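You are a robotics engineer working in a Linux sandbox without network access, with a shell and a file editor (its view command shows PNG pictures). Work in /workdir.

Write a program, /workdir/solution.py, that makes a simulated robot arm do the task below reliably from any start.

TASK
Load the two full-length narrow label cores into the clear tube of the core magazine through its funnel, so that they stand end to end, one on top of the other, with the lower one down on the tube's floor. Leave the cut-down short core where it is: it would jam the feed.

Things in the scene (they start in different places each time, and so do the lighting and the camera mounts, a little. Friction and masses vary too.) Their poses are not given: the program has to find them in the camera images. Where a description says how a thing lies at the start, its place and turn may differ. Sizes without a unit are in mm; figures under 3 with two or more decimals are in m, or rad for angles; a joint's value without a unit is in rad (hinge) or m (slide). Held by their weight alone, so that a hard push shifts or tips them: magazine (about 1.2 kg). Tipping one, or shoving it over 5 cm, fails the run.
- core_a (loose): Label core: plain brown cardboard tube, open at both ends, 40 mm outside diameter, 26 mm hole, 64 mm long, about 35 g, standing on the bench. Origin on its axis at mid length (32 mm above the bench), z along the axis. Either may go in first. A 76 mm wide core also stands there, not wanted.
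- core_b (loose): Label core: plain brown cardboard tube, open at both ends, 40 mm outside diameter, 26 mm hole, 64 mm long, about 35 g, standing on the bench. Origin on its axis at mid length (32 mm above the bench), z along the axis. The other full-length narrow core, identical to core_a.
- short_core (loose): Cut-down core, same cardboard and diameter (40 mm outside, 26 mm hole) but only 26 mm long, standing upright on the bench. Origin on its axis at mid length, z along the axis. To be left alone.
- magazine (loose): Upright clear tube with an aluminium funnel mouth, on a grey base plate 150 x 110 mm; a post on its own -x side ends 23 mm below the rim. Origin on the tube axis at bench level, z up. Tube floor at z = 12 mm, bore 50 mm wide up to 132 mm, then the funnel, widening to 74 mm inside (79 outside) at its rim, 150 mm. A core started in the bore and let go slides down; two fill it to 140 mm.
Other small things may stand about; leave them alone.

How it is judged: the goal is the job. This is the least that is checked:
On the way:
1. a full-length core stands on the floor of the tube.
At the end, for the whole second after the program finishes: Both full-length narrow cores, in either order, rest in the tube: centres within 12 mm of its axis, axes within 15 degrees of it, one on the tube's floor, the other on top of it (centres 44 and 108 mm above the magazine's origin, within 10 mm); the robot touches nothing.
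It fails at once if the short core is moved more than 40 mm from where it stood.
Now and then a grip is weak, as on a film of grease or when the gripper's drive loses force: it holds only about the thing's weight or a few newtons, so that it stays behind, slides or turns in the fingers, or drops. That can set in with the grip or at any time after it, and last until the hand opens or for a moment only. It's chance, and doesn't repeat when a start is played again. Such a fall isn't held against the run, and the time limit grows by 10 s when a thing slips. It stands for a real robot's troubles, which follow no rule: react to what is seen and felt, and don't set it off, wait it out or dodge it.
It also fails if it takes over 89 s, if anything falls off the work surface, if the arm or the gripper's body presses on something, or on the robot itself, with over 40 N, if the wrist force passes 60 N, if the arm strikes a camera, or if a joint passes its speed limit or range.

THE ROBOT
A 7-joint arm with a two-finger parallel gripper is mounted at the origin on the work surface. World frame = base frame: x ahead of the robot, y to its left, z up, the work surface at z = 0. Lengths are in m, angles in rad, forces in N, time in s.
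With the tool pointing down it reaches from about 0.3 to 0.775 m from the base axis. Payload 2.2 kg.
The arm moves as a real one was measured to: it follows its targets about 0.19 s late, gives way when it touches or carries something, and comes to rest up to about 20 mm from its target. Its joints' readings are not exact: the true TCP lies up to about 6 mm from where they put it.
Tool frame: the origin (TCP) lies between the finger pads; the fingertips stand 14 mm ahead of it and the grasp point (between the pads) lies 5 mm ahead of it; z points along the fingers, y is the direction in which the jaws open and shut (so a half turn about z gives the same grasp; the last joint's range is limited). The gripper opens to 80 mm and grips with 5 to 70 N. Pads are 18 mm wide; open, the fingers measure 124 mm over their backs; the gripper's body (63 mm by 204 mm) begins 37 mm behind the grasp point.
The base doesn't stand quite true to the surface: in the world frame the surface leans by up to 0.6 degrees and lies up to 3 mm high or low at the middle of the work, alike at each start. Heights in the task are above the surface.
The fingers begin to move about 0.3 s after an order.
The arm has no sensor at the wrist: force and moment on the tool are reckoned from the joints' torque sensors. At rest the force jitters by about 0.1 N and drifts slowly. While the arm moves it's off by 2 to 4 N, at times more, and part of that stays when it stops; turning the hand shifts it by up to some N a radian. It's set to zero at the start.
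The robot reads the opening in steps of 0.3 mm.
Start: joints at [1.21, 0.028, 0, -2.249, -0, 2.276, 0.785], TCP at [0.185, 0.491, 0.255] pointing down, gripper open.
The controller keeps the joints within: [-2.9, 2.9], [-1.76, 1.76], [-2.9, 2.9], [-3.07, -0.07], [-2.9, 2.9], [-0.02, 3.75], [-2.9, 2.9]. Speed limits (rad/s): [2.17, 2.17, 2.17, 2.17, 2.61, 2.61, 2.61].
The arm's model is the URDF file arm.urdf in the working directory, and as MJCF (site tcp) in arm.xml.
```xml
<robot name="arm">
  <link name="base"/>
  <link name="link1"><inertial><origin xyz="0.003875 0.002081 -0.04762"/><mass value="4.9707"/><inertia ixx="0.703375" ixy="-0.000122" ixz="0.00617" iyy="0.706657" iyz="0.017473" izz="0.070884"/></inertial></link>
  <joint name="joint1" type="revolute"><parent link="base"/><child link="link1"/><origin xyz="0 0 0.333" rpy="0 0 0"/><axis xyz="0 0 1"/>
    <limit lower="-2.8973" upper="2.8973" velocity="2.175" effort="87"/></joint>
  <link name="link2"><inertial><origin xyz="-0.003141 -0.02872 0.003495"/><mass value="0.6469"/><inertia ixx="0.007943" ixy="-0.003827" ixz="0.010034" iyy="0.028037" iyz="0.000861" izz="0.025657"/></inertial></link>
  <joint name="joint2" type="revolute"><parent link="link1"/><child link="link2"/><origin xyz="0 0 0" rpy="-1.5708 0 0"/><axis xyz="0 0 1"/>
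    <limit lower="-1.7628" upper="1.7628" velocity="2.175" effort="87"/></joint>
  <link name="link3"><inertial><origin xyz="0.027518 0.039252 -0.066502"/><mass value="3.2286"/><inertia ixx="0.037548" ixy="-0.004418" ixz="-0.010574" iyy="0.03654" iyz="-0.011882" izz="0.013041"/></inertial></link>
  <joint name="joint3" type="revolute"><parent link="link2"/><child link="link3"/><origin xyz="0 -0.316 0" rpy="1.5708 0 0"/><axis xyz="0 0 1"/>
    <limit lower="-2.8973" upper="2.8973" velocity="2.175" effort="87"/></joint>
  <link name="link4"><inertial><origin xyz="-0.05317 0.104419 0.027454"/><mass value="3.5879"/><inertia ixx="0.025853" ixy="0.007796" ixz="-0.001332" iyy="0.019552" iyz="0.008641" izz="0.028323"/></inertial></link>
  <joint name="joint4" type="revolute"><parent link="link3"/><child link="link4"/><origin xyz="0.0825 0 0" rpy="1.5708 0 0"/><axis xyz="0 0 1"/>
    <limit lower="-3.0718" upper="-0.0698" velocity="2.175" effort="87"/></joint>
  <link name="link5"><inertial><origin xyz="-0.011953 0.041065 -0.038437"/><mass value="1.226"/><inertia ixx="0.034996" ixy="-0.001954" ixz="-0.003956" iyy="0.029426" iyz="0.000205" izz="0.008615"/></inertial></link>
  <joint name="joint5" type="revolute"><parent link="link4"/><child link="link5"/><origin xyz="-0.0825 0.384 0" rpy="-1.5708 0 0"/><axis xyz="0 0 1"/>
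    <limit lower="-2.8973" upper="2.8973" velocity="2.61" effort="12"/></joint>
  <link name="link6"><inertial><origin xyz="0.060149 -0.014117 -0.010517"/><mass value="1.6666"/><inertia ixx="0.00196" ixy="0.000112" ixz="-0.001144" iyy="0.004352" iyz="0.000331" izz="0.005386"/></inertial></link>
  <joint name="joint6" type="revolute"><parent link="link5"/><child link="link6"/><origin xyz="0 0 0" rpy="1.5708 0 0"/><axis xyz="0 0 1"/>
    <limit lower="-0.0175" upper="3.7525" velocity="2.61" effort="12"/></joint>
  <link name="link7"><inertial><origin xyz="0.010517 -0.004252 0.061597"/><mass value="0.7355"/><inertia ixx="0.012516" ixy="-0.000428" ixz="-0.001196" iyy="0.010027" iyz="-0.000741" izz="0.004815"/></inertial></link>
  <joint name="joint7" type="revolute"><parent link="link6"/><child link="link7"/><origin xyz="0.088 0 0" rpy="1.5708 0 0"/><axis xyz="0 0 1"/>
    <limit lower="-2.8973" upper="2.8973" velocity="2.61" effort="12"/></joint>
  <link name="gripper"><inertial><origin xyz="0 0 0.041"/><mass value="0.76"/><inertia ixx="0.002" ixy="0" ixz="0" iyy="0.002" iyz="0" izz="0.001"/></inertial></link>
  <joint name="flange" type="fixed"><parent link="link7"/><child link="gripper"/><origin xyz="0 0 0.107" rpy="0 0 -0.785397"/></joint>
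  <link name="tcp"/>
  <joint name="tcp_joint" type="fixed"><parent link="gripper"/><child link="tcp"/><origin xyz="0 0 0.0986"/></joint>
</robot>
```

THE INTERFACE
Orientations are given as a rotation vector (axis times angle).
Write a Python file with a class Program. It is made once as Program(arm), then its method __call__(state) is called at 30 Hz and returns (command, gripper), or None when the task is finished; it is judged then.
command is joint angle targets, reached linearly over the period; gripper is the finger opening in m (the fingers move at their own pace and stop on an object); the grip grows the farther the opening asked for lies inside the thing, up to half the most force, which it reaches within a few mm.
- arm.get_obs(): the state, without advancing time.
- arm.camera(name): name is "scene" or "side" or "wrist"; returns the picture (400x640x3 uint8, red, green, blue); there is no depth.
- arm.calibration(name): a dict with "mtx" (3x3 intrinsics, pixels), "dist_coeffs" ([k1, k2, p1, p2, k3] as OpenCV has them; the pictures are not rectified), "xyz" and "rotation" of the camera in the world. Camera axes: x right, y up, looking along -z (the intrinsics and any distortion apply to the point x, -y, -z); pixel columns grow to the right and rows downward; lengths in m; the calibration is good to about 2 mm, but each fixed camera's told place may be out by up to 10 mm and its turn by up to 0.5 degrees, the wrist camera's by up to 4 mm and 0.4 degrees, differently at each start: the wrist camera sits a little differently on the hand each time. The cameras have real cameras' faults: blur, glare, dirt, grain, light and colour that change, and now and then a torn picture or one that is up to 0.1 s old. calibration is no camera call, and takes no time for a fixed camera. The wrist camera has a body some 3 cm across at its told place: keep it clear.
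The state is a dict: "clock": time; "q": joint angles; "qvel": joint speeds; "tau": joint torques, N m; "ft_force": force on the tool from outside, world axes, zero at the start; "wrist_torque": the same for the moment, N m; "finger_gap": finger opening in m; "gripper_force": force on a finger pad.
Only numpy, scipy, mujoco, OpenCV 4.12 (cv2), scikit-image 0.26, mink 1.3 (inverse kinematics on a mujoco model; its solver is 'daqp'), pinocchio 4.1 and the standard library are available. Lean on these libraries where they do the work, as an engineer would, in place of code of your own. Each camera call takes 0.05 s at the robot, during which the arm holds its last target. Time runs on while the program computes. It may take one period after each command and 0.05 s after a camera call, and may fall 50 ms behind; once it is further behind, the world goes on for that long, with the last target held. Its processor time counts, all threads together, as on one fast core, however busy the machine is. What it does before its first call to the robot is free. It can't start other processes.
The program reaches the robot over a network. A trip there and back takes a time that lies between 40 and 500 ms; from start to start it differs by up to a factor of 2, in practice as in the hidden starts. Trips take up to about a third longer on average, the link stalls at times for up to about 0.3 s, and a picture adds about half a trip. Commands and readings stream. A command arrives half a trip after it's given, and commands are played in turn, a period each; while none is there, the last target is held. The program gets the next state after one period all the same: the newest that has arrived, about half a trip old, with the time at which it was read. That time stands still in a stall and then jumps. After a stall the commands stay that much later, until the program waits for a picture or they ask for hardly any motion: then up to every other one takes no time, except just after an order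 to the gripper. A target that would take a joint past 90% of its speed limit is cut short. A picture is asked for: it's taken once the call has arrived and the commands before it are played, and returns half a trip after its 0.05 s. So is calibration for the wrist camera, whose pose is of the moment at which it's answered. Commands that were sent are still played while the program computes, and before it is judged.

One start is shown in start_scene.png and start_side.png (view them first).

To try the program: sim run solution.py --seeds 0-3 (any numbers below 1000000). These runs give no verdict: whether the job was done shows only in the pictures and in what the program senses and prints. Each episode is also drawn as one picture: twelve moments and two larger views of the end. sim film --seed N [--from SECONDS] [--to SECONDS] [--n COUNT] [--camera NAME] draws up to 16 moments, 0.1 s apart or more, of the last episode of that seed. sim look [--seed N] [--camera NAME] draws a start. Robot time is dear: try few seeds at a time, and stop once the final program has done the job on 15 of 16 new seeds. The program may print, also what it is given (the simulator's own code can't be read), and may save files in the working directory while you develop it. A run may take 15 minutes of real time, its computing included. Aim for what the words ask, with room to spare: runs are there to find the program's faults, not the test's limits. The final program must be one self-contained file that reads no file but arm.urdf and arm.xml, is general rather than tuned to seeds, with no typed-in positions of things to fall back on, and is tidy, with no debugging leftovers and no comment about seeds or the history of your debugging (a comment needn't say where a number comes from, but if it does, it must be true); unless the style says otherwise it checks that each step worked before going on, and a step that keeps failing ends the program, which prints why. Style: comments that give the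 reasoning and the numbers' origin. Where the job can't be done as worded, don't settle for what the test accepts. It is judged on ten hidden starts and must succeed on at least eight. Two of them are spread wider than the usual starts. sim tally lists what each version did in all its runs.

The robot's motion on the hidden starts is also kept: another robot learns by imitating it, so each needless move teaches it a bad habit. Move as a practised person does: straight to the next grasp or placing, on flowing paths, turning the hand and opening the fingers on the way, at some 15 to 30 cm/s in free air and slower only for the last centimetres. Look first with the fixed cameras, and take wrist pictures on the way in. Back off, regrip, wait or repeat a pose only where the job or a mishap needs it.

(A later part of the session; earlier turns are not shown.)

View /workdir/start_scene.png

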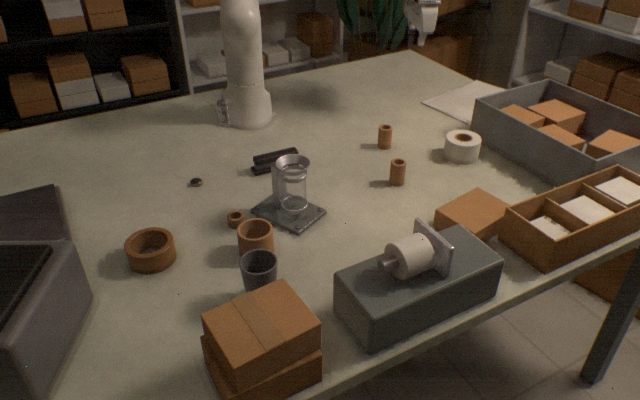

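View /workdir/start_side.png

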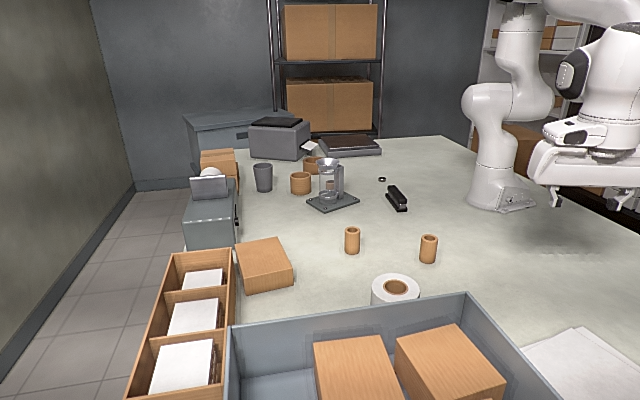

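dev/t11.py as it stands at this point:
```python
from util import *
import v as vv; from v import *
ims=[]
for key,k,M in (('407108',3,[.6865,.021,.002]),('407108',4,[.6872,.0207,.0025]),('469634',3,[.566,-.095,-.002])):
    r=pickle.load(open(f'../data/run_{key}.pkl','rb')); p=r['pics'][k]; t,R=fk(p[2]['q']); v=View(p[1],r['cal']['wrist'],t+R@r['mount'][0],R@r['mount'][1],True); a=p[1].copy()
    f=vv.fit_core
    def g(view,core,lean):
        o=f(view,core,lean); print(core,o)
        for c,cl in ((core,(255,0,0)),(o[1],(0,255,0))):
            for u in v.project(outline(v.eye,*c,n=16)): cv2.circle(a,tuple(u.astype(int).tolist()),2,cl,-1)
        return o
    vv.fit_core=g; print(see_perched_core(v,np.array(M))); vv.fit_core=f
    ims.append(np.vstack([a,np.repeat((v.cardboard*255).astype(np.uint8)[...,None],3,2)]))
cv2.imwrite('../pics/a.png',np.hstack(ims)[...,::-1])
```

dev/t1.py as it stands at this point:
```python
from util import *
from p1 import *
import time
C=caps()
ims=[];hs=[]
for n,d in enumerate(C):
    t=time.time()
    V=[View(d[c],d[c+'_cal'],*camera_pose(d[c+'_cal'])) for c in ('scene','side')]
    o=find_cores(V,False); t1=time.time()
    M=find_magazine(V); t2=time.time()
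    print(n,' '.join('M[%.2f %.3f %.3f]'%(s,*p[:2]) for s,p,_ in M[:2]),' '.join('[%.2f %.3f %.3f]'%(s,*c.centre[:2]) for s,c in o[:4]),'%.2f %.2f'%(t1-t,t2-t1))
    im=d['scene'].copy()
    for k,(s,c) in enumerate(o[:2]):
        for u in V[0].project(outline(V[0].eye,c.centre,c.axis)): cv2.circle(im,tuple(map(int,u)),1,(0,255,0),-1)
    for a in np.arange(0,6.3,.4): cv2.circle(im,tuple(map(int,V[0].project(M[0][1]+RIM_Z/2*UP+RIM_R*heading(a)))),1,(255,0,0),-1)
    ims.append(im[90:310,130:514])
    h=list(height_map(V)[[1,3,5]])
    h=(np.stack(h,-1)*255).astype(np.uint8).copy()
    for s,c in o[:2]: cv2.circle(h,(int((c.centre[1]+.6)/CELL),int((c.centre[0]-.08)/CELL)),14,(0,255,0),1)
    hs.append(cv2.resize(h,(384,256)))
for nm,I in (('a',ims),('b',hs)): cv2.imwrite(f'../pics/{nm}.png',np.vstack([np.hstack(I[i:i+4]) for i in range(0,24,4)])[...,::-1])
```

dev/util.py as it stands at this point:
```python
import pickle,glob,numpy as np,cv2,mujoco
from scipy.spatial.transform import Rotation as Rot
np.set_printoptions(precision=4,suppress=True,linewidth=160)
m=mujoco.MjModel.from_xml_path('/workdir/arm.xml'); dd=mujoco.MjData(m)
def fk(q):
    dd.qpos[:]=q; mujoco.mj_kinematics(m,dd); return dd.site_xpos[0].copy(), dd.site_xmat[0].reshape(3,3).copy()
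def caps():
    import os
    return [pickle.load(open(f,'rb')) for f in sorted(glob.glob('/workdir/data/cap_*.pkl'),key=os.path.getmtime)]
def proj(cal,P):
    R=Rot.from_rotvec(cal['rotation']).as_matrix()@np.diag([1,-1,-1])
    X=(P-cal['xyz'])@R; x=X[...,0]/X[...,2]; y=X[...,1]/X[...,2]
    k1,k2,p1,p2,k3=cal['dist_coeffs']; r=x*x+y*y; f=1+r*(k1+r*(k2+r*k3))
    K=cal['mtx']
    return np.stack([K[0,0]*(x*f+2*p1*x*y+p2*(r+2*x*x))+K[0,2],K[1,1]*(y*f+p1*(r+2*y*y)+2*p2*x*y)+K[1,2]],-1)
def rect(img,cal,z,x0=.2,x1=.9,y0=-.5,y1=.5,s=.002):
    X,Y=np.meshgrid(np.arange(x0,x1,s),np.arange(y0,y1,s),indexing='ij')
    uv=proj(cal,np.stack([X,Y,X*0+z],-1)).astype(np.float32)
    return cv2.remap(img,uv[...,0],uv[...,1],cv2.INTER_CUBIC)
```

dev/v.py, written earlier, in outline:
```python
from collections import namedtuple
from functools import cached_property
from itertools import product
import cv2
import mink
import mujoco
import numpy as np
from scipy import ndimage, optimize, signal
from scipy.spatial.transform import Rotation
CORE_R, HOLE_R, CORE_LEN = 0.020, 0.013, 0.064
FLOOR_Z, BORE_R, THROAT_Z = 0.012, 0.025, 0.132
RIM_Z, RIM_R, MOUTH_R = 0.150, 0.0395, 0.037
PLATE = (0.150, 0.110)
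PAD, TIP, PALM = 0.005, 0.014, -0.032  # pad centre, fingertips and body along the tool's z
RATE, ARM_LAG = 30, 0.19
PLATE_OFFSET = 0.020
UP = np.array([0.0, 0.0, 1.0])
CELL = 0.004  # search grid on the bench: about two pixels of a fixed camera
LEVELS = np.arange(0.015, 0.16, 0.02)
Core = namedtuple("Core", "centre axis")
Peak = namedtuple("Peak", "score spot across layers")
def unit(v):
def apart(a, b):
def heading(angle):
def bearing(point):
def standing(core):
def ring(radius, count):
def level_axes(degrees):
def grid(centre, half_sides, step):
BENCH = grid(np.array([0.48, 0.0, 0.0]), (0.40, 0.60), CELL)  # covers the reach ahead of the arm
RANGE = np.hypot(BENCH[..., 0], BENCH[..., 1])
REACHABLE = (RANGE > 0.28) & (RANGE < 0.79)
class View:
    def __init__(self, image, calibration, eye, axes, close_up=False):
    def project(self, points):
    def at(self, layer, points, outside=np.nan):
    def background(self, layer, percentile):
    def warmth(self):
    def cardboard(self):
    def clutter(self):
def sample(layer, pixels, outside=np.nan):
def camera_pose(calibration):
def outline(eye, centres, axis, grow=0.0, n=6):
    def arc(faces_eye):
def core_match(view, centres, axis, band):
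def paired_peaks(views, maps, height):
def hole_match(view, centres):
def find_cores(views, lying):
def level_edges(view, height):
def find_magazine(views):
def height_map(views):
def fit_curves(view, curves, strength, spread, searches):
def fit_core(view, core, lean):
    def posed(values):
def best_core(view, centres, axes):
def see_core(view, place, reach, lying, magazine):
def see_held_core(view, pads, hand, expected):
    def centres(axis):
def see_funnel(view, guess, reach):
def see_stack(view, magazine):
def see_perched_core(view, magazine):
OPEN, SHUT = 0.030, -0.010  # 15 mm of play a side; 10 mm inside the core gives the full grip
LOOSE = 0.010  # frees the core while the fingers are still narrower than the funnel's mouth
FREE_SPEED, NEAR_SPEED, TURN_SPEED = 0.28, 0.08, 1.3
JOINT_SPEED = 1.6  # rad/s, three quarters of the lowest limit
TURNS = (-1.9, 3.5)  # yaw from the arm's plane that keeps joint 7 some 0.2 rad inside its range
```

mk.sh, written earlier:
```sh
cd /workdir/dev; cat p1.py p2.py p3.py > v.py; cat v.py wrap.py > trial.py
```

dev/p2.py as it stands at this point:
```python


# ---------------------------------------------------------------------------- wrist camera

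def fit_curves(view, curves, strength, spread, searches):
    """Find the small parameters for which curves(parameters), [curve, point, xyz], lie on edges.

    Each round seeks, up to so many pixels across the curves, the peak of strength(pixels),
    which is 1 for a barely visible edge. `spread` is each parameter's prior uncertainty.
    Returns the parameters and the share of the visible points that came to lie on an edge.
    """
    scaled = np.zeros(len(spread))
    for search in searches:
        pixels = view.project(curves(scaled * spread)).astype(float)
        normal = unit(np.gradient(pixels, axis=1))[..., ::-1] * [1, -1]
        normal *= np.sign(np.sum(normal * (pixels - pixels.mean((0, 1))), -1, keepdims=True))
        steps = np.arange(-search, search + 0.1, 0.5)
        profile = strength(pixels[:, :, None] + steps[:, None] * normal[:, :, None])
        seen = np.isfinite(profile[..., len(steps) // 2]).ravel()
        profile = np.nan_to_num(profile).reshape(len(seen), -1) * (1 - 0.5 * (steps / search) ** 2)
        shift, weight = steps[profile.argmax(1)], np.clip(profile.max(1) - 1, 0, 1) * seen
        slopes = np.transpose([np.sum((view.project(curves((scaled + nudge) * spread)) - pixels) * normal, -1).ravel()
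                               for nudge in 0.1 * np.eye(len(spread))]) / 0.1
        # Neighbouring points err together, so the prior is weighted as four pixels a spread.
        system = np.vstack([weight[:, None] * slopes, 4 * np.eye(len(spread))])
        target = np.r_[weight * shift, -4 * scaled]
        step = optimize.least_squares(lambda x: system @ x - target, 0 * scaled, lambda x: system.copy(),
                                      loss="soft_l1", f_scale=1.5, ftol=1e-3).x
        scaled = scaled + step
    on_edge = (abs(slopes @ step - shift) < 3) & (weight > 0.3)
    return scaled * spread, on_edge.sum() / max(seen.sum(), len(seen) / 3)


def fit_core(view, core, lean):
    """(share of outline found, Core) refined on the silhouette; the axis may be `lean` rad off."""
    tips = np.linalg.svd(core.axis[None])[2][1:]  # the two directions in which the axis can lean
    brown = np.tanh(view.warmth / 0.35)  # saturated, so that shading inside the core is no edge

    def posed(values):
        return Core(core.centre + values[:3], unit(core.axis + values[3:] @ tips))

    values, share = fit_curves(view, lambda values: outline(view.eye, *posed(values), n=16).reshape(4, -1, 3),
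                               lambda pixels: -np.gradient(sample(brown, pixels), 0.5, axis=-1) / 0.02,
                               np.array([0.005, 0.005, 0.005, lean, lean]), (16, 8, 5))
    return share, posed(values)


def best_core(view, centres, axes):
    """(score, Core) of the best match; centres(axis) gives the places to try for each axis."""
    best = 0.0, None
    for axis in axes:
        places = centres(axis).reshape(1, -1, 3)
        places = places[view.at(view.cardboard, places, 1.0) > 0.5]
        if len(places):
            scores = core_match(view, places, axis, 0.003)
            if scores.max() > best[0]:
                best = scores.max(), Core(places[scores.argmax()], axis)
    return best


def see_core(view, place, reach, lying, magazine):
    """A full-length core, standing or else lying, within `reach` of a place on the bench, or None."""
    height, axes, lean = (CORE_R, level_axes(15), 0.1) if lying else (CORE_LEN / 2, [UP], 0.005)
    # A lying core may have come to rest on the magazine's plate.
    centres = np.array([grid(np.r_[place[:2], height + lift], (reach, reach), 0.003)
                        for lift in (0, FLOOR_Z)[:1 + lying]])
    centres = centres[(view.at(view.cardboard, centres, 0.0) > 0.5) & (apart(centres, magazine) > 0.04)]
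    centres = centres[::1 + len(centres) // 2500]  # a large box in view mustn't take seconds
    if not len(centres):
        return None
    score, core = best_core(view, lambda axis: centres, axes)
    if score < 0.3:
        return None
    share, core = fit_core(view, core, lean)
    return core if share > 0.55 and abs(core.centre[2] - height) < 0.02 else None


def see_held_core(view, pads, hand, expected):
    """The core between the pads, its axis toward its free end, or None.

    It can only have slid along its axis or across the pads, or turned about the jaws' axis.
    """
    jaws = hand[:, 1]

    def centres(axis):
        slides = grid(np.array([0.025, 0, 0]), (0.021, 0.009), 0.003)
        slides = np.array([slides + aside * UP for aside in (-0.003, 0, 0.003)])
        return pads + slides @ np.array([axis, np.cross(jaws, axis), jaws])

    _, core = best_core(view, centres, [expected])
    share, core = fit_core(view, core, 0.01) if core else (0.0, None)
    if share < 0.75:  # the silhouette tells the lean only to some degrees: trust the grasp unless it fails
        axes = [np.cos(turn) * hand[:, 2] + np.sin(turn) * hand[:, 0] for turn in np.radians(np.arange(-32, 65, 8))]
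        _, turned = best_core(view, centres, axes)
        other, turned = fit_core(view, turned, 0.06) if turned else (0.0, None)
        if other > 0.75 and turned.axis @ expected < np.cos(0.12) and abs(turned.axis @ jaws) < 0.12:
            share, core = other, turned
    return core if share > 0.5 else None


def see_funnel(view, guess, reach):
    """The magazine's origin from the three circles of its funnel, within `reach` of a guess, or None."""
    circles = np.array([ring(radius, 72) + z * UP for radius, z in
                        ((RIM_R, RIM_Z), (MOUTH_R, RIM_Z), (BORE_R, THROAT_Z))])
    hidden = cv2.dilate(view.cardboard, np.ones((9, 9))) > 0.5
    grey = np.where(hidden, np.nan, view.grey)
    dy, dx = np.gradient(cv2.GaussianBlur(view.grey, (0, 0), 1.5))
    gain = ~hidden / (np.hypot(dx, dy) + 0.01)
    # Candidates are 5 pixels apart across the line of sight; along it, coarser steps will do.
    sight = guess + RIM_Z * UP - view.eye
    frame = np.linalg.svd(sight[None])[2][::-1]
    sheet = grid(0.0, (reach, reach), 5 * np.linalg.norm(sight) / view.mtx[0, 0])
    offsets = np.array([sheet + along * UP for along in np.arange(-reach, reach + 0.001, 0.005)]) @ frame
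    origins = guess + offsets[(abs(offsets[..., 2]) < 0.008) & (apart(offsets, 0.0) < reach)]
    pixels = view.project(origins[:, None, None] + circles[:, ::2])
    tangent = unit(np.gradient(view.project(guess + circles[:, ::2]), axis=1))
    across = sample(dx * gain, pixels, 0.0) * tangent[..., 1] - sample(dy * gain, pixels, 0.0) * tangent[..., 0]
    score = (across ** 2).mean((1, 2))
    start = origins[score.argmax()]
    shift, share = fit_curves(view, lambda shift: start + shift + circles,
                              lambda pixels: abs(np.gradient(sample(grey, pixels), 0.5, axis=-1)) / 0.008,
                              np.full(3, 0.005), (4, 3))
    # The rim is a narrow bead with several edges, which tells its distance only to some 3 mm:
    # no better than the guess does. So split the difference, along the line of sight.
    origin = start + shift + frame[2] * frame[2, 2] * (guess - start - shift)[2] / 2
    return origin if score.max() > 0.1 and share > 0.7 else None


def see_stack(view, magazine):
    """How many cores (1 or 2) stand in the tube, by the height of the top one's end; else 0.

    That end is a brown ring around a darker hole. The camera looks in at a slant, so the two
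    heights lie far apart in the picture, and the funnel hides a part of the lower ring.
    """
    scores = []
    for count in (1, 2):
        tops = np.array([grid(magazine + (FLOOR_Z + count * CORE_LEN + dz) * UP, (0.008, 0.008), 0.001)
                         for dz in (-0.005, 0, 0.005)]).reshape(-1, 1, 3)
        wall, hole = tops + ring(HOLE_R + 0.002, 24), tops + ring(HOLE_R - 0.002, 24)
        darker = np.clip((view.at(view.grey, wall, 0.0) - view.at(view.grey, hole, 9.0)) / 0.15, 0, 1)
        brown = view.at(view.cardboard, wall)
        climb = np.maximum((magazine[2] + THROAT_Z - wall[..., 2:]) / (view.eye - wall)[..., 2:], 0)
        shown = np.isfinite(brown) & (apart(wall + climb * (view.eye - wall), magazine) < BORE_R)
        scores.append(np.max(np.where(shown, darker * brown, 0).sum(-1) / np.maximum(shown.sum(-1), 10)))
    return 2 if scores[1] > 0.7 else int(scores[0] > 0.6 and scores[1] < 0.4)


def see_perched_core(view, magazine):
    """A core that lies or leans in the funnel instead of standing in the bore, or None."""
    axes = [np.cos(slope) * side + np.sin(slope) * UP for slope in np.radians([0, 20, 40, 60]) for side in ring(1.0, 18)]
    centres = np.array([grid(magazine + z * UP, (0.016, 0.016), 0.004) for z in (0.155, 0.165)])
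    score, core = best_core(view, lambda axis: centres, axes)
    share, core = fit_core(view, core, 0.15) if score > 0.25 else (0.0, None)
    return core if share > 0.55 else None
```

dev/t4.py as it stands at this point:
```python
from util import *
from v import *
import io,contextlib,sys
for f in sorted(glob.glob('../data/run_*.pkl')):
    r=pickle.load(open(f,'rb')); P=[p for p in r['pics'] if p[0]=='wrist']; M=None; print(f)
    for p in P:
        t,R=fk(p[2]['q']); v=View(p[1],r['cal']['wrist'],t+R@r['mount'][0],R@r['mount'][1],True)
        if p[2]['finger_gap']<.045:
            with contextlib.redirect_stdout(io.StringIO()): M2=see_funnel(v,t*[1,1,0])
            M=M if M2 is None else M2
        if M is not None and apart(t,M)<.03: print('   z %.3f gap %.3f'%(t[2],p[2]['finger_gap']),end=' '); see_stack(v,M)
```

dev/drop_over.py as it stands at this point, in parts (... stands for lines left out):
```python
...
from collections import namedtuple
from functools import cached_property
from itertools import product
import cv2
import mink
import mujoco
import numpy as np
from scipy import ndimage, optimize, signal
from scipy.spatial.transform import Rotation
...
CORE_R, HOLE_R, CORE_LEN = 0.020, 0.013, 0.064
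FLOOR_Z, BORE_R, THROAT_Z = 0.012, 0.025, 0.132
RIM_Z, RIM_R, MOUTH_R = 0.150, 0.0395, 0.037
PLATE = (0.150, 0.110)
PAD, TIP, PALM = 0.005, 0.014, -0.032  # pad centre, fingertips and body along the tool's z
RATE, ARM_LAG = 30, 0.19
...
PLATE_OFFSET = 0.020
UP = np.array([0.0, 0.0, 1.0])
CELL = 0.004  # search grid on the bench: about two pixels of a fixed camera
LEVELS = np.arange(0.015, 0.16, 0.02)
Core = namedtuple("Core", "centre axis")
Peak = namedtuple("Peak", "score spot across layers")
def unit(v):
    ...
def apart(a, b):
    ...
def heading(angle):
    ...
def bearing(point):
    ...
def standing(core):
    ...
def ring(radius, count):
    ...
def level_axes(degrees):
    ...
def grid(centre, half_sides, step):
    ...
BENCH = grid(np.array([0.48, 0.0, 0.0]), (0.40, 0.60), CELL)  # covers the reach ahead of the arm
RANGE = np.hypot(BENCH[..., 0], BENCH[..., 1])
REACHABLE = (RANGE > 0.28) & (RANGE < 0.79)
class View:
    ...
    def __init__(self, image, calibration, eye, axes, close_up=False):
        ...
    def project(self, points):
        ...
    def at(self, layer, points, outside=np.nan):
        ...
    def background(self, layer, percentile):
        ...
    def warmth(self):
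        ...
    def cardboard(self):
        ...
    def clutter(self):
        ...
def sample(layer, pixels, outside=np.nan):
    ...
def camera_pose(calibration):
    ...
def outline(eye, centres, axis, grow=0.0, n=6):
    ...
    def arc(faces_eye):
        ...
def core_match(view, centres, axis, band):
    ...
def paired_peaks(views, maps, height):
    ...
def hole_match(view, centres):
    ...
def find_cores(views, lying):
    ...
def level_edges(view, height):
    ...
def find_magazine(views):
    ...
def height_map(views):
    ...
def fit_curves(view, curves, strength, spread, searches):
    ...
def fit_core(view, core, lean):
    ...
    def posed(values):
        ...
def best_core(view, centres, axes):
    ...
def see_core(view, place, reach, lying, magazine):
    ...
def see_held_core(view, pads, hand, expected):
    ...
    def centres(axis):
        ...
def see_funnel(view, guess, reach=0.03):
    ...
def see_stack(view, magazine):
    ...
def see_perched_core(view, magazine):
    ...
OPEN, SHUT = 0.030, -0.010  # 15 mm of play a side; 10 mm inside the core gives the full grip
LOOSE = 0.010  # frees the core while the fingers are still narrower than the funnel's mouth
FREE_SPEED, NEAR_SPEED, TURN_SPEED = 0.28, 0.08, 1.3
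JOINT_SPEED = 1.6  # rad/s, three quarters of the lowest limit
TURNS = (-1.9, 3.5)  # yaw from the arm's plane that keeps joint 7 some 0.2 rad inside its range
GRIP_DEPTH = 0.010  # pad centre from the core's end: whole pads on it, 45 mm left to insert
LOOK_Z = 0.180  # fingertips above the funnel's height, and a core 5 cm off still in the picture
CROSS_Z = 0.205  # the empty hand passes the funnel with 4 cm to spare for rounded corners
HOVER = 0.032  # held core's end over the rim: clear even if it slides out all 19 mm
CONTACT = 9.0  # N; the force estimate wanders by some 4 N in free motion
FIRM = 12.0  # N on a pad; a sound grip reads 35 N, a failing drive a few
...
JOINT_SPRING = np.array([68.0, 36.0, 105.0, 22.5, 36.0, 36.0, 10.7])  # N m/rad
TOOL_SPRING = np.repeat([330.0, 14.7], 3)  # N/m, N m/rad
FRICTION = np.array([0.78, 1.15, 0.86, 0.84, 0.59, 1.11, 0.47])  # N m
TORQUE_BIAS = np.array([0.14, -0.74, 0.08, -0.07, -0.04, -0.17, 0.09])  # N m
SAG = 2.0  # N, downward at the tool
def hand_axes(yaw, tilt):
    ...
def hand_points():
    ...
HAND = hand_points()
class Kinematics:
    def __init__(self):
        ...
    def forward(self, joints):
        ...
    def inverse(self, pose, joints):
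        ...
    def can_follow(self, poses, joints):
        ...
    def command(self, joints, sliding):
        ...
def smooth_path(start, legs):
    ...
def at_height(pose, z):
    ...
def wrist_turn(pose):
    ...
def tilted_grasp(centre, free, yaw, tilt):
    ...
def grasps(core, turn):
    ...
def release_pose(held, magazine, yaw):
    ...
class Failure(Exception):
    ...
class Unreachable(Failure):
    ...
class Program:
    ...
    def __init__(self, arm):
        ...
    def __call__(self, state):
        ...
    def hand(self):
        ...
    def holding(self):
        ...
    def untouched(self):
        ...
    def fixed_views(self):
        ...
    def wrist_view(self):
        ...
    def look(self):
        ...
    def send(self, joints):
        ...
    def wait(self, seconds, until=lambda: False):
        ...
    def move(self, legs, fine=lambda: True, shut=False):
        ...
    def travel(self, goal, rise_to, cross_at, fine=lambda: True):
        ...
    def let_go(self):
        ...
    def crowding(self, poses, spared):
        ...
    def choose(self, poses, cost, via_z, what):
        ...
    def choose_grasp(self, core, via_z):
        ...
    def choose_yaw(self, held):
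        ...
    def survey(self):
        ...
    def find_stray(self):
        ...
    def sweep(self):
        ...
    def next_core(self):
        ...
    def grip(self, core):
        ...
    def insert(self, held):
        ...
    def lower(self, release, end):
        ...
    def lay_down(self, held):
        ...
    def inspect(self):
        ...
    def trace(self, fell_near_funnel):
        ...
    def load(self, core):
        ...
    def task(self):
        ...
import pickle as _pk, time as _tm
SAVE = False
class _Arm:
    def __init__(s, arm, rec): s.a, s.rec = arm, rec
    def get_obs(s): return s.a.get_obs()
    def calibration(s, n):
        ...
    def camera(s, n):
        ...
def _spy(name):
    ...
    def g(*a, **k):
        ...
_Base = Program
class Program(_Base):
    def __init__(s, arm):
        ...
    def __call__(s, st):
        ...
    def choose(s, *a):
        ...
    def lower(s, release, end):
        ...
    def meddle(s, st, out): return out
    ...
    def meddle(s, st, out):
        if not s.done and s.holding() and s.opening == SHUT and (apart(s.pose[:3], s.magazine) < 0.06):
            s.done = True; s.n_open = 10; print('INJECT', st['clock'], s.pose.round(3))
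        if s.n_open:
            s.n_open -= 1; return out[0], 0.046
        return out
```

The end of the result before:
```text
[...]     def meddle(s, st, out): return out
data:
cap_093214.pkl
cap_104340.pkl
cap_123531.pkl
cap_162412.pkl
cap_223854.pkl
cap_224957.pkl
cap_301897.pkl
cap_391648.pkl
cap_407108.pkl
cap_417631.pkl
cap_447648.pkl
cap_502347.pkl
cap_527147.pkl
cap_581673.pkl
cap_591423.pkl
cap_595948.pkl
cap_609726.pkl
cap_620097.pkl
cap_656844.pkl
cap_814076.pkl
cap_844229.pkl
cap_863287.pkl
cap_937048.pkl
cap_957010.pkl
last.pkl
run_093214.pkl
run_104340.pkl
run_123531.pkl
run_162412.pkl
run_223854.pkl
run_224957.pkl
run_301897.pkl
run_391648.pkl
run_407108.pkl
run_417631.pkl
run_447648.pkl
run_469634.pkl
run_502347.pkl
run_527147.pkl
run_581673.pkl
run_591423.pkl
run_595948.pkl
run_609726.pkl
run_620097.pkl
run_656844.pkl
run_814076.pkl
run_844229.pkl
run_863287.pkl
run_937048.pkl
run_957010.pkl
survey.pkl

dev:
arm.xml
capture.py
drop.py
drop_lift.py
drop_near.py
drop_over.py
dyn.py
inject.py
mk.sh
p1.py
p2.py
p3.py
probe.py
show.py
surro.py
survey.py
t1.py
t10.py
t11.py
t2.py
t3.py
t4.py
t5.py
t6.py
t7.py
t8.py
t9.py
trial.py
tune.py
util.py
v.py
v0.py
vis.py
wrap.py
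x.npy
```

```bash
cd /workdir/dev; python - <<'E'
s=open('p2.py').read()
i=s.index('def see_perched_core')
s=s[:i]+'''def see_perched_core(view, magazine):
    """A core that lies or leans in the funnel instead of standing in the bore, or None."""
    sight = unit(magazine + RIM_Z * UP - view.eye)
    centres = np.array([grid(magazine + z * UP, (0.02, 0.02), 0.004) for z in (0.155, 0.165)])
    fits = []
    for slope in np.radians([0, 20, 40, 60]):
        # Seen end on, a core has no sides to match, and any brown disc would pass for it.
        axes = [axis for axis in np.cos(slope) * ring(1.0, 18) + np.sin(slope) * UP if abs(axis @ sight) < 0.93]
        score, core = best_core(view, lambda axis: centres, axes)
        if score > 0.25:
            fits.append(fit_core(view, core, 0.15))
    share, core = max(fits, key=lambda fit: fit[0], default=(0.0, None))
    return core if share > 0.55 else None
'''
open('p2.py','w').write(s)
E
sh mk.sh; python t11.py; python t1.py
```

View /workdir/pics/a.png

```text
Core(centre=array([0.6865, 0.025 , 0.167 ]), axis=array([-0.5  ,  0.866,  0.   ])) (np.float64(0.484375), Core(centre=array([0.6878, 0.0241, 0.1661]), axis=array([-0.5282,  0.8488, -0.0237])))
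Core(centre=array([0.6905, 0.017 , 0.157 ]), axis=array([-0.4698,  0.8138,  0.342 ])) (np.float64(0.5625), Core(centre=array([0.6915, 0.0138, 0.1517]), axis=array([-0.5059,  0.8583, -0.0866])))
Core(centre=array([0.6905, 0.017 , 0.157 ]), axis=array([ 0.383 , -0.6634,  0.6428])) (np.float64(1.0), Core(centre=array([0.6925, 0.0137, 0.1548]), axis=array([ 0.4412, -0.5374,  0.7187])))
Core(centre=array([0.6905, 0.017 , 0.157 ]), axis=array([ 0.383 , -0.3214,  0.866 ])) (np.float64(1.0), Core(centre=array([0.6923, 0.0138, 0.154 ]), axis=array([ 0.4117, -0.4808,  0.7742])))
Core(centre=array([0.6925, 0.0137, 0.1548]), axis=array([ 0.4412, -0.5374,  0.7187]))
Core(centre=array([0.6872, 0.0247, 0.1675]), axis=array([-0.5  ,  0.866,  0.   ])) (np.float64(0.546875), Core(centre=array([0.6882, 0.0245, 0.1662]), axis=array([-0.5053,  0.8619, -0.0434])))
Core(centre=array([0.6912, 0.0167, 0.1575]), axis=array([-0.4698,  0.8138,  0.342 ])) (np.float64(0.5625), Core(centre=array([0.6924, 0.0126, 0.1523]), axis=array([-0.4601,  0.8799,  0.1186])))
Core(centre=array([0.6912, 0.0167, 0.1575]), axis=array([ 0.383 , -0.6634,  0.6428])) (np.float64(1.0), Core(centre=array([0.6925, 0.0138, 0.155 ]), axis=array([ 0.441 , -0.5357,  0.7201])))
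Core(centre=array([0.6912, 0.0167, 0.1575]), axis=array([ 0.383 , -0.3214,  0.866 ])) (np.float64(1.0), Core(centre=array([0.6924, 0.0138, 0.1542]), axis=array([ 0.4203, -0.4939,  0.7612])))
Core(centre=array([0.6925, 0.0138, 0.155 ]), axis=array([ 0.441 , -0.5357,  0.7201]))
Core(centre=array([ 0.57 , -0.099,  0.153]), axis=array([-0.1736,  0.9848,  0.    ])) (np.float64(0.421875), Core(centre=array([ 0.5698, -0.0975,  0.1501]), axis=array([-0.1794,  0.9833, -0.0314])))
Core(centre=array([ 0.566, -0.095,  0.153]), axis=array([-0.1632,  0.9254,  0.342 ])) (np.float64(0.453125), Core(centre=array([ 0.5682, -0.0965,  0.1496]), axis=array([-0.1091,  0.8877,  0.4474])))
Core(centre=array([ 0.57 , -0.099,  0.163]), axis=array([-0.133 ,  0.7544,  0.6428])) (np.float64(0.53125), Core(centre=array([ 0.5712, -0.0993,  0.1577]), axis=array([-0.0132,  0.6367,  0.771 ])))
Core(centre=array([ 0.57 , -0.107,  0.163]), axis=array([0.0868, 0.4924, 0.866 ])) (np.float64(0.65625), Core(centre=array([ 0.5745, -0.1065,  0.1746]), axis=array([0.0701, 0.2995, 0.9515])))
Core(centre=array([ 0.5745, -0.1065,  0.1746]), axis=array([0.0701, 0.2995, 0.9515]))
0 M[1.70 0.489 -0.064] M[0.64 0.764 -0.100] [1.72 0.609 0.188] [0.99 0.460 -0.304] [0.36 0.453 -0.448] [0.27 0.441 0.187] 0.12 0.28
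1 M[1.42 0.622 0.087] M[0.99 0.481 0.540] [1.61 0.431 -0.108] [0.93 0.564 0.441] [0.33 0.496 -0.469] [0.22 0.532 -0.518] 0.09 0.29
2 M[1.64 0.580 0.042] M[0.88 0.575 -0.130] [0.82 0.536 -0.232] [0.77 0.654 -0.251] [0.24 0.542 -0.410] [0.19 0.458 0.202] 0.11 0.26
3 M[1.66 0.582 -0.082] M[1.10 0.557 -0.272] [1.40 0.446 -0.168] [1.09 0.611 -0.264] [0.32 0.454 -0.445] [0.21 0.416 0.231] 0.10 0.27
4 M[1.27 0.609 0.062] M[0.87 0.598 -0.044] [1.48 0.491 0.221] [0.54 0.532 -0.236] [0.27 0.473 -0.409] [0.21 0.605 0.248] 0.12 0.28
5 M[1.65 0.578 -0.157] M[0.93 0.536 -0.115] [0.98 0.503 0.267] [0.86 0.546 -0.303] [0.25 0.456 -0.468] [0.16 0.568 0.313] 0.09 0.24
6 M[1.41 0.681 0.014] M[0.68 0.096 0.600] [1.64 0.509 -0.230] [0.97 0.652 -0.136] [0.24 0.470 -0.460] [0.22 0.604 0.331] 0.08 0.25
7 M[1.70 0.666 0.018] M[0.87 0.618 0.490] [1.54 0.623 0.199] [1.40 0.497 0.326] [0.22 0.500 -0.442] [0.21 0.411 -0.217] 0.10 0.26
8 M[1.34 0.695 -0.020] M[0.61 0.504 0.392] [1.06 0.485 -0.383] [0.96 0.520 0.360] [0.20 0.462 0.243] [0.17 0.593 -0.416] 0.09 0.25
9 M[1.66 0.709 -0.037] M[0.89 0.563 -0.258] [1.57 0.576 0.286] [0.79 0.371 -0.256] [0.23 0.518 -0.371] [0.19 0.604 -0.229] 0.09 0.27
10 M[1.82 0.615 0.038] M[0.98 0.552 -0.250] [1.75 0.408 -0.124] [1.58 0.589 0.181] [0.26 0.515 -0.438] [0.17 0.344 -0.052] 0.10 0.29
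11 M[1.75 0.434 -0.126] M[0.85 0.491 -0.079] [1.32 0.586 -0.253] [1.02 0.540 -0.345] [0.31 0.479 -0.458] [0.11 0.496 0.308] 0.11 0.27
12 M[1.52 0.615 0.061] M[0.93 0.765 -0.078] [1.05 0.502 0.238] [0.81 0.552 -0.220] [0.31 0.551 -0.434] [0.11 0.520 -0.352] 0.09 0.24
13 M[1.83 0.470 0.032] M[0.64 0.552 0.304] [1.67 0.524 0.169] [1.01 0.500 -0.365] [0.26 0.502 -0.443] [0.24 0.625 0.335] 0.09 0.25
14 M[1.63 0.543 0.061] M[0.58 0.232 0.600] [1.71 0.578 -0.213] [1.31 0.491 0.209] [0.28 0.611 -0.434] [0.24 0.428 0.284] 0.09 0.24
15 M[1.62 0.614 -0.008] M[1.09 0.540 -0.101] [1.75 0.557 0.291] [0.81 0.616 -0.232] [0.31 0.478 0.232] [0.26 0.478 -0.440] 0.08 0.24
16 M[1.57 0.586 0.011] M[0.65 0.416 -0.600] [0.98 0.440 0.128] [0.96 0.551 -0.140] [0.24 0.637 -0.261] [0.09 0.600 -0.392] 0.08 0.25
17 M[1.81 0.634 0.005] M[0.98 0.578 -0.158] [1.66 0.393 0.233] [0.97 0.584 -0.128] [0.20 0.562 -0.444] [0.15 0.688 -0.212] 0.09 0.26
18 M[1.52 0.433 0.083] M[0.64 0.784 0.096] [1.39 0.562 0.328] [1.31 0.509 -0.238] [0.27 0.464 -0.429] [0.21 0.460 -0.108] 0.10 0.28
19 M[1.71 0.600 -0.046] M[0.94 0.542 -0.106] [1.09 0.410 -0.355] [1.00 0.689 -0.176] [0.23 0.626 0.293] [0.22 0.466 -0.396] 0.10 0.26
20 M[1.71 0.643 -0.002] M[1.01 0.552 -0.060] [1.44 0.418 -0.158] [0.56 0.496 0.296] [0.27 0.474 -0.438] [0.19 0.644 -0.270] 0.09 0.27
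21 M[1.90 0.667 -0.086] M[1.11 0.586 -0.071] [1.60 0.408 -0.358] [1.36 0.596 0.236] [0.29 0.512 -0.474] [0.23 0.419 0.187] 0.10 0.27
22 M[1.93 0.542 -0.016] M[0.92 0.550 -0.095] [1.28 0.601 0.315] [0.95 0.500 0.356] [0.27 0.488 -0.450] [0.22 0.575 -0.246] 0.10 0.28
23 M[1.54 0.692 0.026] M[0.62 0.268 -0.568] [1.50 0.488 0.316] [1.47 0.512 0.221] [0.28 0.542 -0.443] [0.21 0.571 -0.244] 0.10 0.27
```

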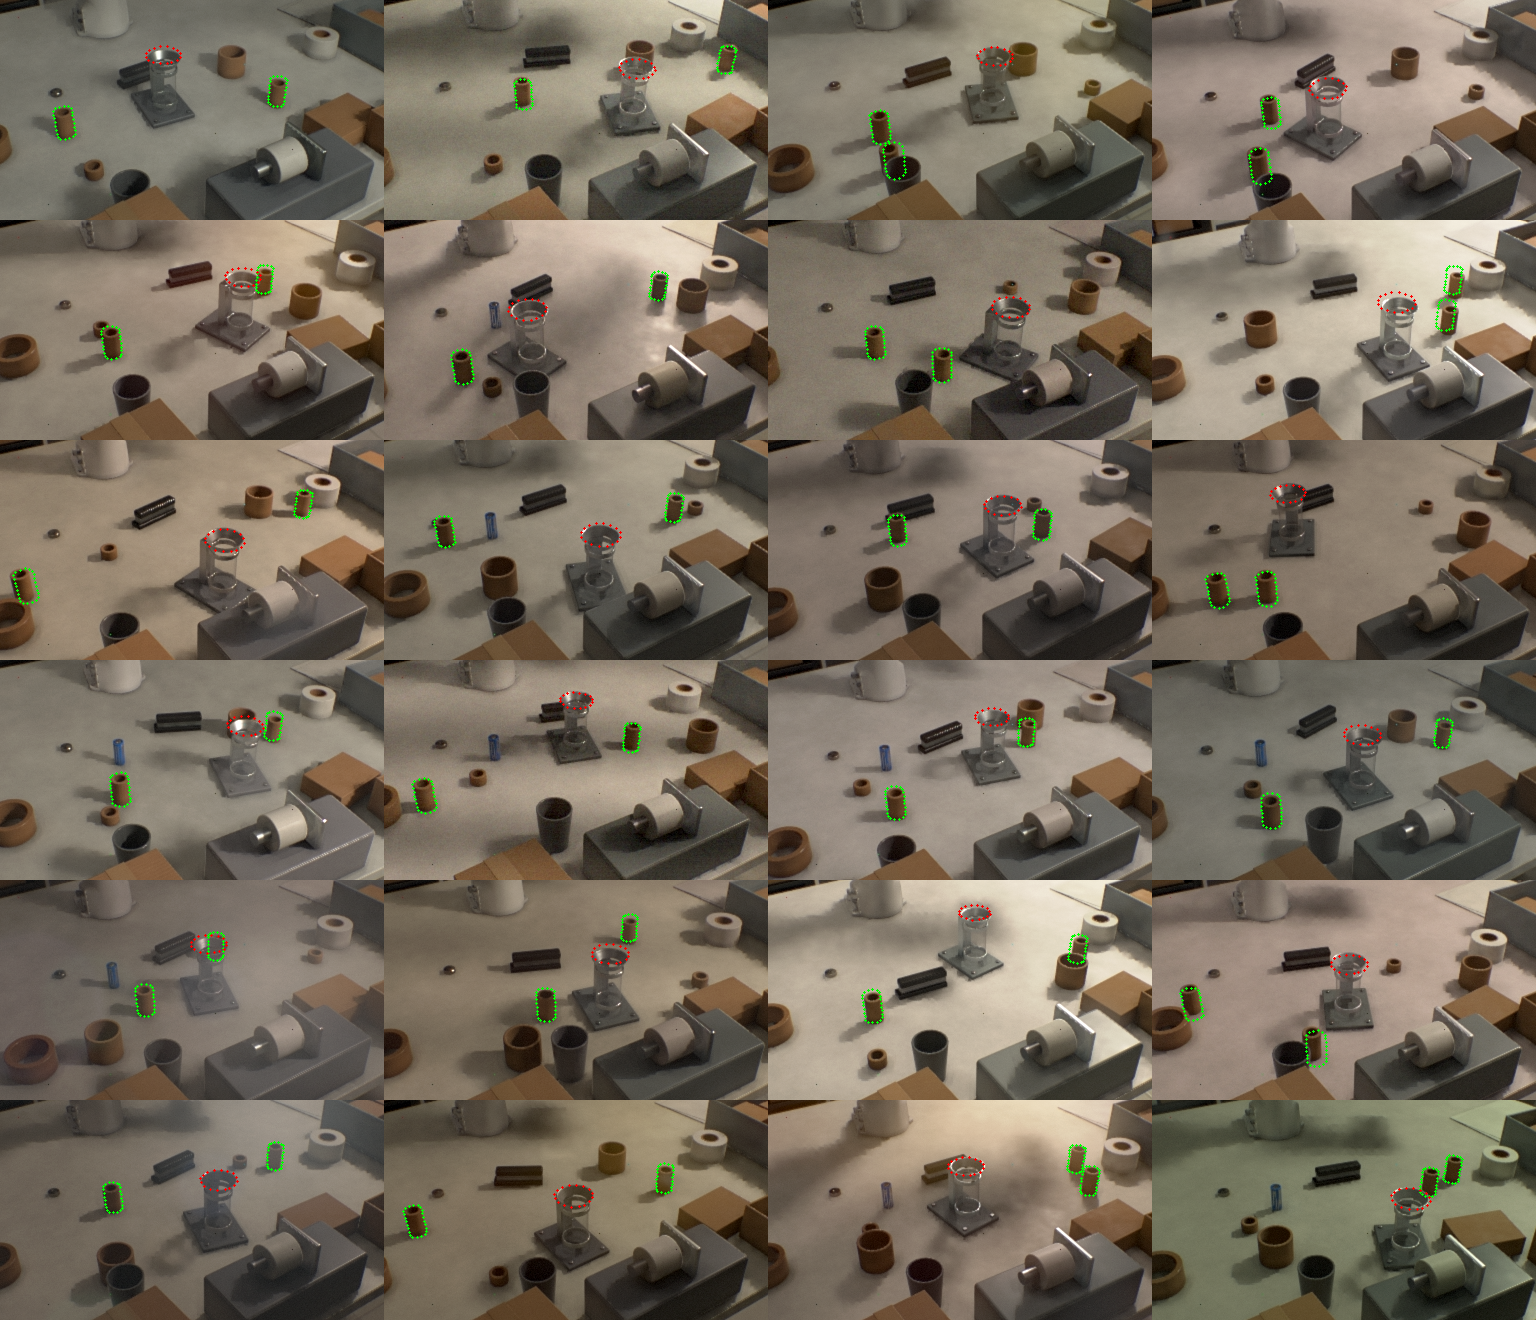

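```bash
cd /workdir/dev; sed -i 's/    return core if share > 0.55 else None$/    return core if share > 0.8 else None/' p2.py; tail -3 p2.py; sh mk.sh; cat > t12.py <<'E'
from util import *
import v as vv; from v import *
import glob,time
for f in sorted(glob.glob('../data/run_*.pkl')):
    r=pickle.load(open(f,'rb'))
    if 'mount' not in r or not r['pics']: continue
    p=r['pics'][-1]
    if p[0]!='wrist': continue
    t,R=fk(p[2]['q']); v=View(p[1],r['cal']['wrist'],t+R@r['mount'][0],R@r['mount'][1],True)
    M=see_funnel(v,np.r_[t[:2],0],0.04)
    if M is None: print(f,'nofunnel',t); continue
    sh=[]; f0=vv.fit_core
    def g(*a):
        o=f0(*a); sh.append(round(o[0],2)); return o
    vv.fit_core=g; t0=time.time(); c=see_perched_core(v,M); vv.fit_core=f0
    print(f,t.round(3),see_stack(v,M),sh,c,'%.2f'%(time.time()-t0))
E
python t12.py; python t10.py | tail -3
```

```text
            fits.append(fit_core(view, core, 0.15))
    share, core = max(fits, key=lambda fit: fit[0], default=(0.0, None))
    return core if share > 0.8 else None
../data/run_093214.pkl [ 0.647 -0.012  0.246] 2 [np.float64(0.61)] None 0.12
../data/run_104340.pkl [0.625 0.076 0.235] 2 [np.float64(0.69), np.float64(0.83)] Core(centre=array([0.6381, 0.0846, 0.1595]), axis=array([ 0.2676, -0.2678,  0.9256])) 0.15
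../data/run_123531.pkl [ 0.549 -0.025  0.248] 2 [np.float64(0.72)] None 0.12
../data/run_162412.pkl [ 0.619 -0.008  0.258] 2 [np.float64(0.59)] None 0.12
../data/run_223854.pkl [0.616 0.028 0.257] 2 [np.float64(0.64)] None 0.14
../data/run_224957.pkl [ 0.658 -0.077  0.246] 2 [] None 0.14
../data/run_301897.pkl [ 0.629 -0.005  0.251] 2 [] None 0.11
../data/run_391648.pkl [ 0.579 -0.16   0.258] 2 [] None 0.13
../data/run_407108.pkl [0.69  0.02  0.253] 2 [np.float64(0.77)] None 0.13
../data/run_417631.pkl [0.544 0.064 0.256] 2 [np.float64(0.53)] None 0.15
../data/run_447648.pkl [ 0.707 -0.051  0.255] 2 [np.float64(0.73)] None 0.15
../data/run_469634.pkl [ 0.566 -0.096  0.25 ] 2 [np.float64(0.62), np.float64(0.56)] None 0.16
../data/run_502347.pkl [ 0.422 -0.116  0.25 ] 2 [np.float64(0.83), np.float64(0.55)] Core(centre=array([ 0.434 , -0.1127,  0.1645]), axis=array([0.4982, 0.1355, 0.8564])) 0.13
../data/run_527147.pkl [0.66  0.025 0.258] 2 [np.float64(0.64)] None 0.11
../data/run_581673.pkl [ 0.593 -0.096  0.252] 2 [] None 0.11
../data/run_591423.pkl [ 0.488 -0.062  0.258] 2 [np.float64(0.7)] None 0.14
../data/run_595948.pkl [0.431 0.084 0.252] 2 [np.float64(0.45)] None 0.12
../data/run_609726.pkl [ 0.695 -0.027  0.258] 2 [np.float64(0.52)] None 0.13
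../data/run_620097.pkl [0.608 0.065 0.257] 2 [np.float64(0.59), np.float64(0.64)] None 0.15
../data/run_656844.pkl [0.578 0.009 0.252] 2 [np.float64(0.75)] None 0.15
../data/run_814076.pkl [ 0.6   -0.047  0.249] 2 [] None 0.11
../data/run_844229.pkl [0.573 0.032 0.256] 2 [] None 0.11
../data/run_863287.pkl [0.465 0.031 0.257] 2 [np.float64(0.73), np.float64(0.75)] None 0.15
../data/run_937048.pkl [0.683 0.014 0.249] 2 [np.float64(0.64)] None 0.15
../data/run_957010.pkl [0.609 0.057 0.258] 2 [np.float64(0.8), np.float64(0.86)] Core(centre=array([0.6203, 0.0589, 0.1667]), axis=array([0.3674, 0.2495, 0.896 ])) 0.16
Counter({'ok': 240})
regrips 91 mean frames 358.20416666666665 cpu 0.9036045020000003 err 0.008535422645696712
```

```bash
cd /workdir/dev; sed -i 's/    return core if share > 0.8 else None$/    return core if share > 0.9 else None  # the top of a full stack can score up to 0.86/' p2.py; cat inject.py; sh mk.sh "apart(s.pose[:3], s.magazine) < 0.06"; cd ..; sim run dev/drop.py --seeds 23 2>&1 | cut -c1-220 | tail -80
```

```text
    n_open = 0; done = False
    def meddle(s, st, out):
        if not s.done and s.holding() and s.opening == SHUT and (WHEN):
            s.done = True; s.n_open = 10; print('INJECT', st['clock'], s.pose.round(3))
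        if s.n_open:
            s.n_open -= 1; return out[0], 0.046
        return out
seed 23: ran (20.77 s, 0.5 s of it while the program computed)
  peaks (forces smoothed over 0.04 s; joint_speed as a share of its limit): {'wrist_N': 1.96, 'joint_speed': 0.42}
  printed:
    find_magazine [(1.54, [0.692, 0.026, 0.075]), (0.62, [0.268, -0.568, 0.075]), (0.58, [0.692, 0.232, 0.075])]
    find_cores [(1.5, [0.488, 0.316, 0.032]), (1.47, [0.512, 0.221, 0.032]), (0.28, [0.542, -0.443, 0.032])]
    t=0.0 choose [0.488 0.316 0.059 1.875 0.   ]
       best 1.00   fit_core 1.00 [0.489 0.315 0.031] [-0.  0.  1.]
    t=3.3 choose [0.489 0.315 0.058 1.872 0.   ]
    t=5.1 choose [ 6.920e-01  2.500e-02  1.740e-01  1.937e+00 -1.000e-03]
    INJECT 6.85 [ 6.590e-01  7.200e-02  2.480e-01  1.927e+00 -1.000e-03]
    The core slipped from the fingers; looking for it.
       rim share 0.99   see_funnel [0.6869 0.0206 0.0017]
       see_stack 1
    t=9.4 choose [0.512 0.221 0.059 2.308 0.   ]
       best 1.00   fit_core 1.00 [0.511 0.22  0.031] [-0.  0.  1.]
    t=11.6 choose [0.511 0.22  0.058 2.307 0.   ]
    t=13.4 choose [0.686 0.023 0.176 1.931 0.007]
       best 0.47   fit_core 1.00 [0.679 0.02  0.217] [-0. -0. -1.]
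       rim share 0.98   see_funnel [0.6875 0.0215 0.0035]
    t=17.3 lowered True [-1.6 -1.   7. ]
       rim share 0.94   see_funnel [0.6864 0.0207 0.0029]
       see_stack 2
    key 407108
seed 23 drawn, picture: /workdir/pics/film_56_23.png
1 run
```

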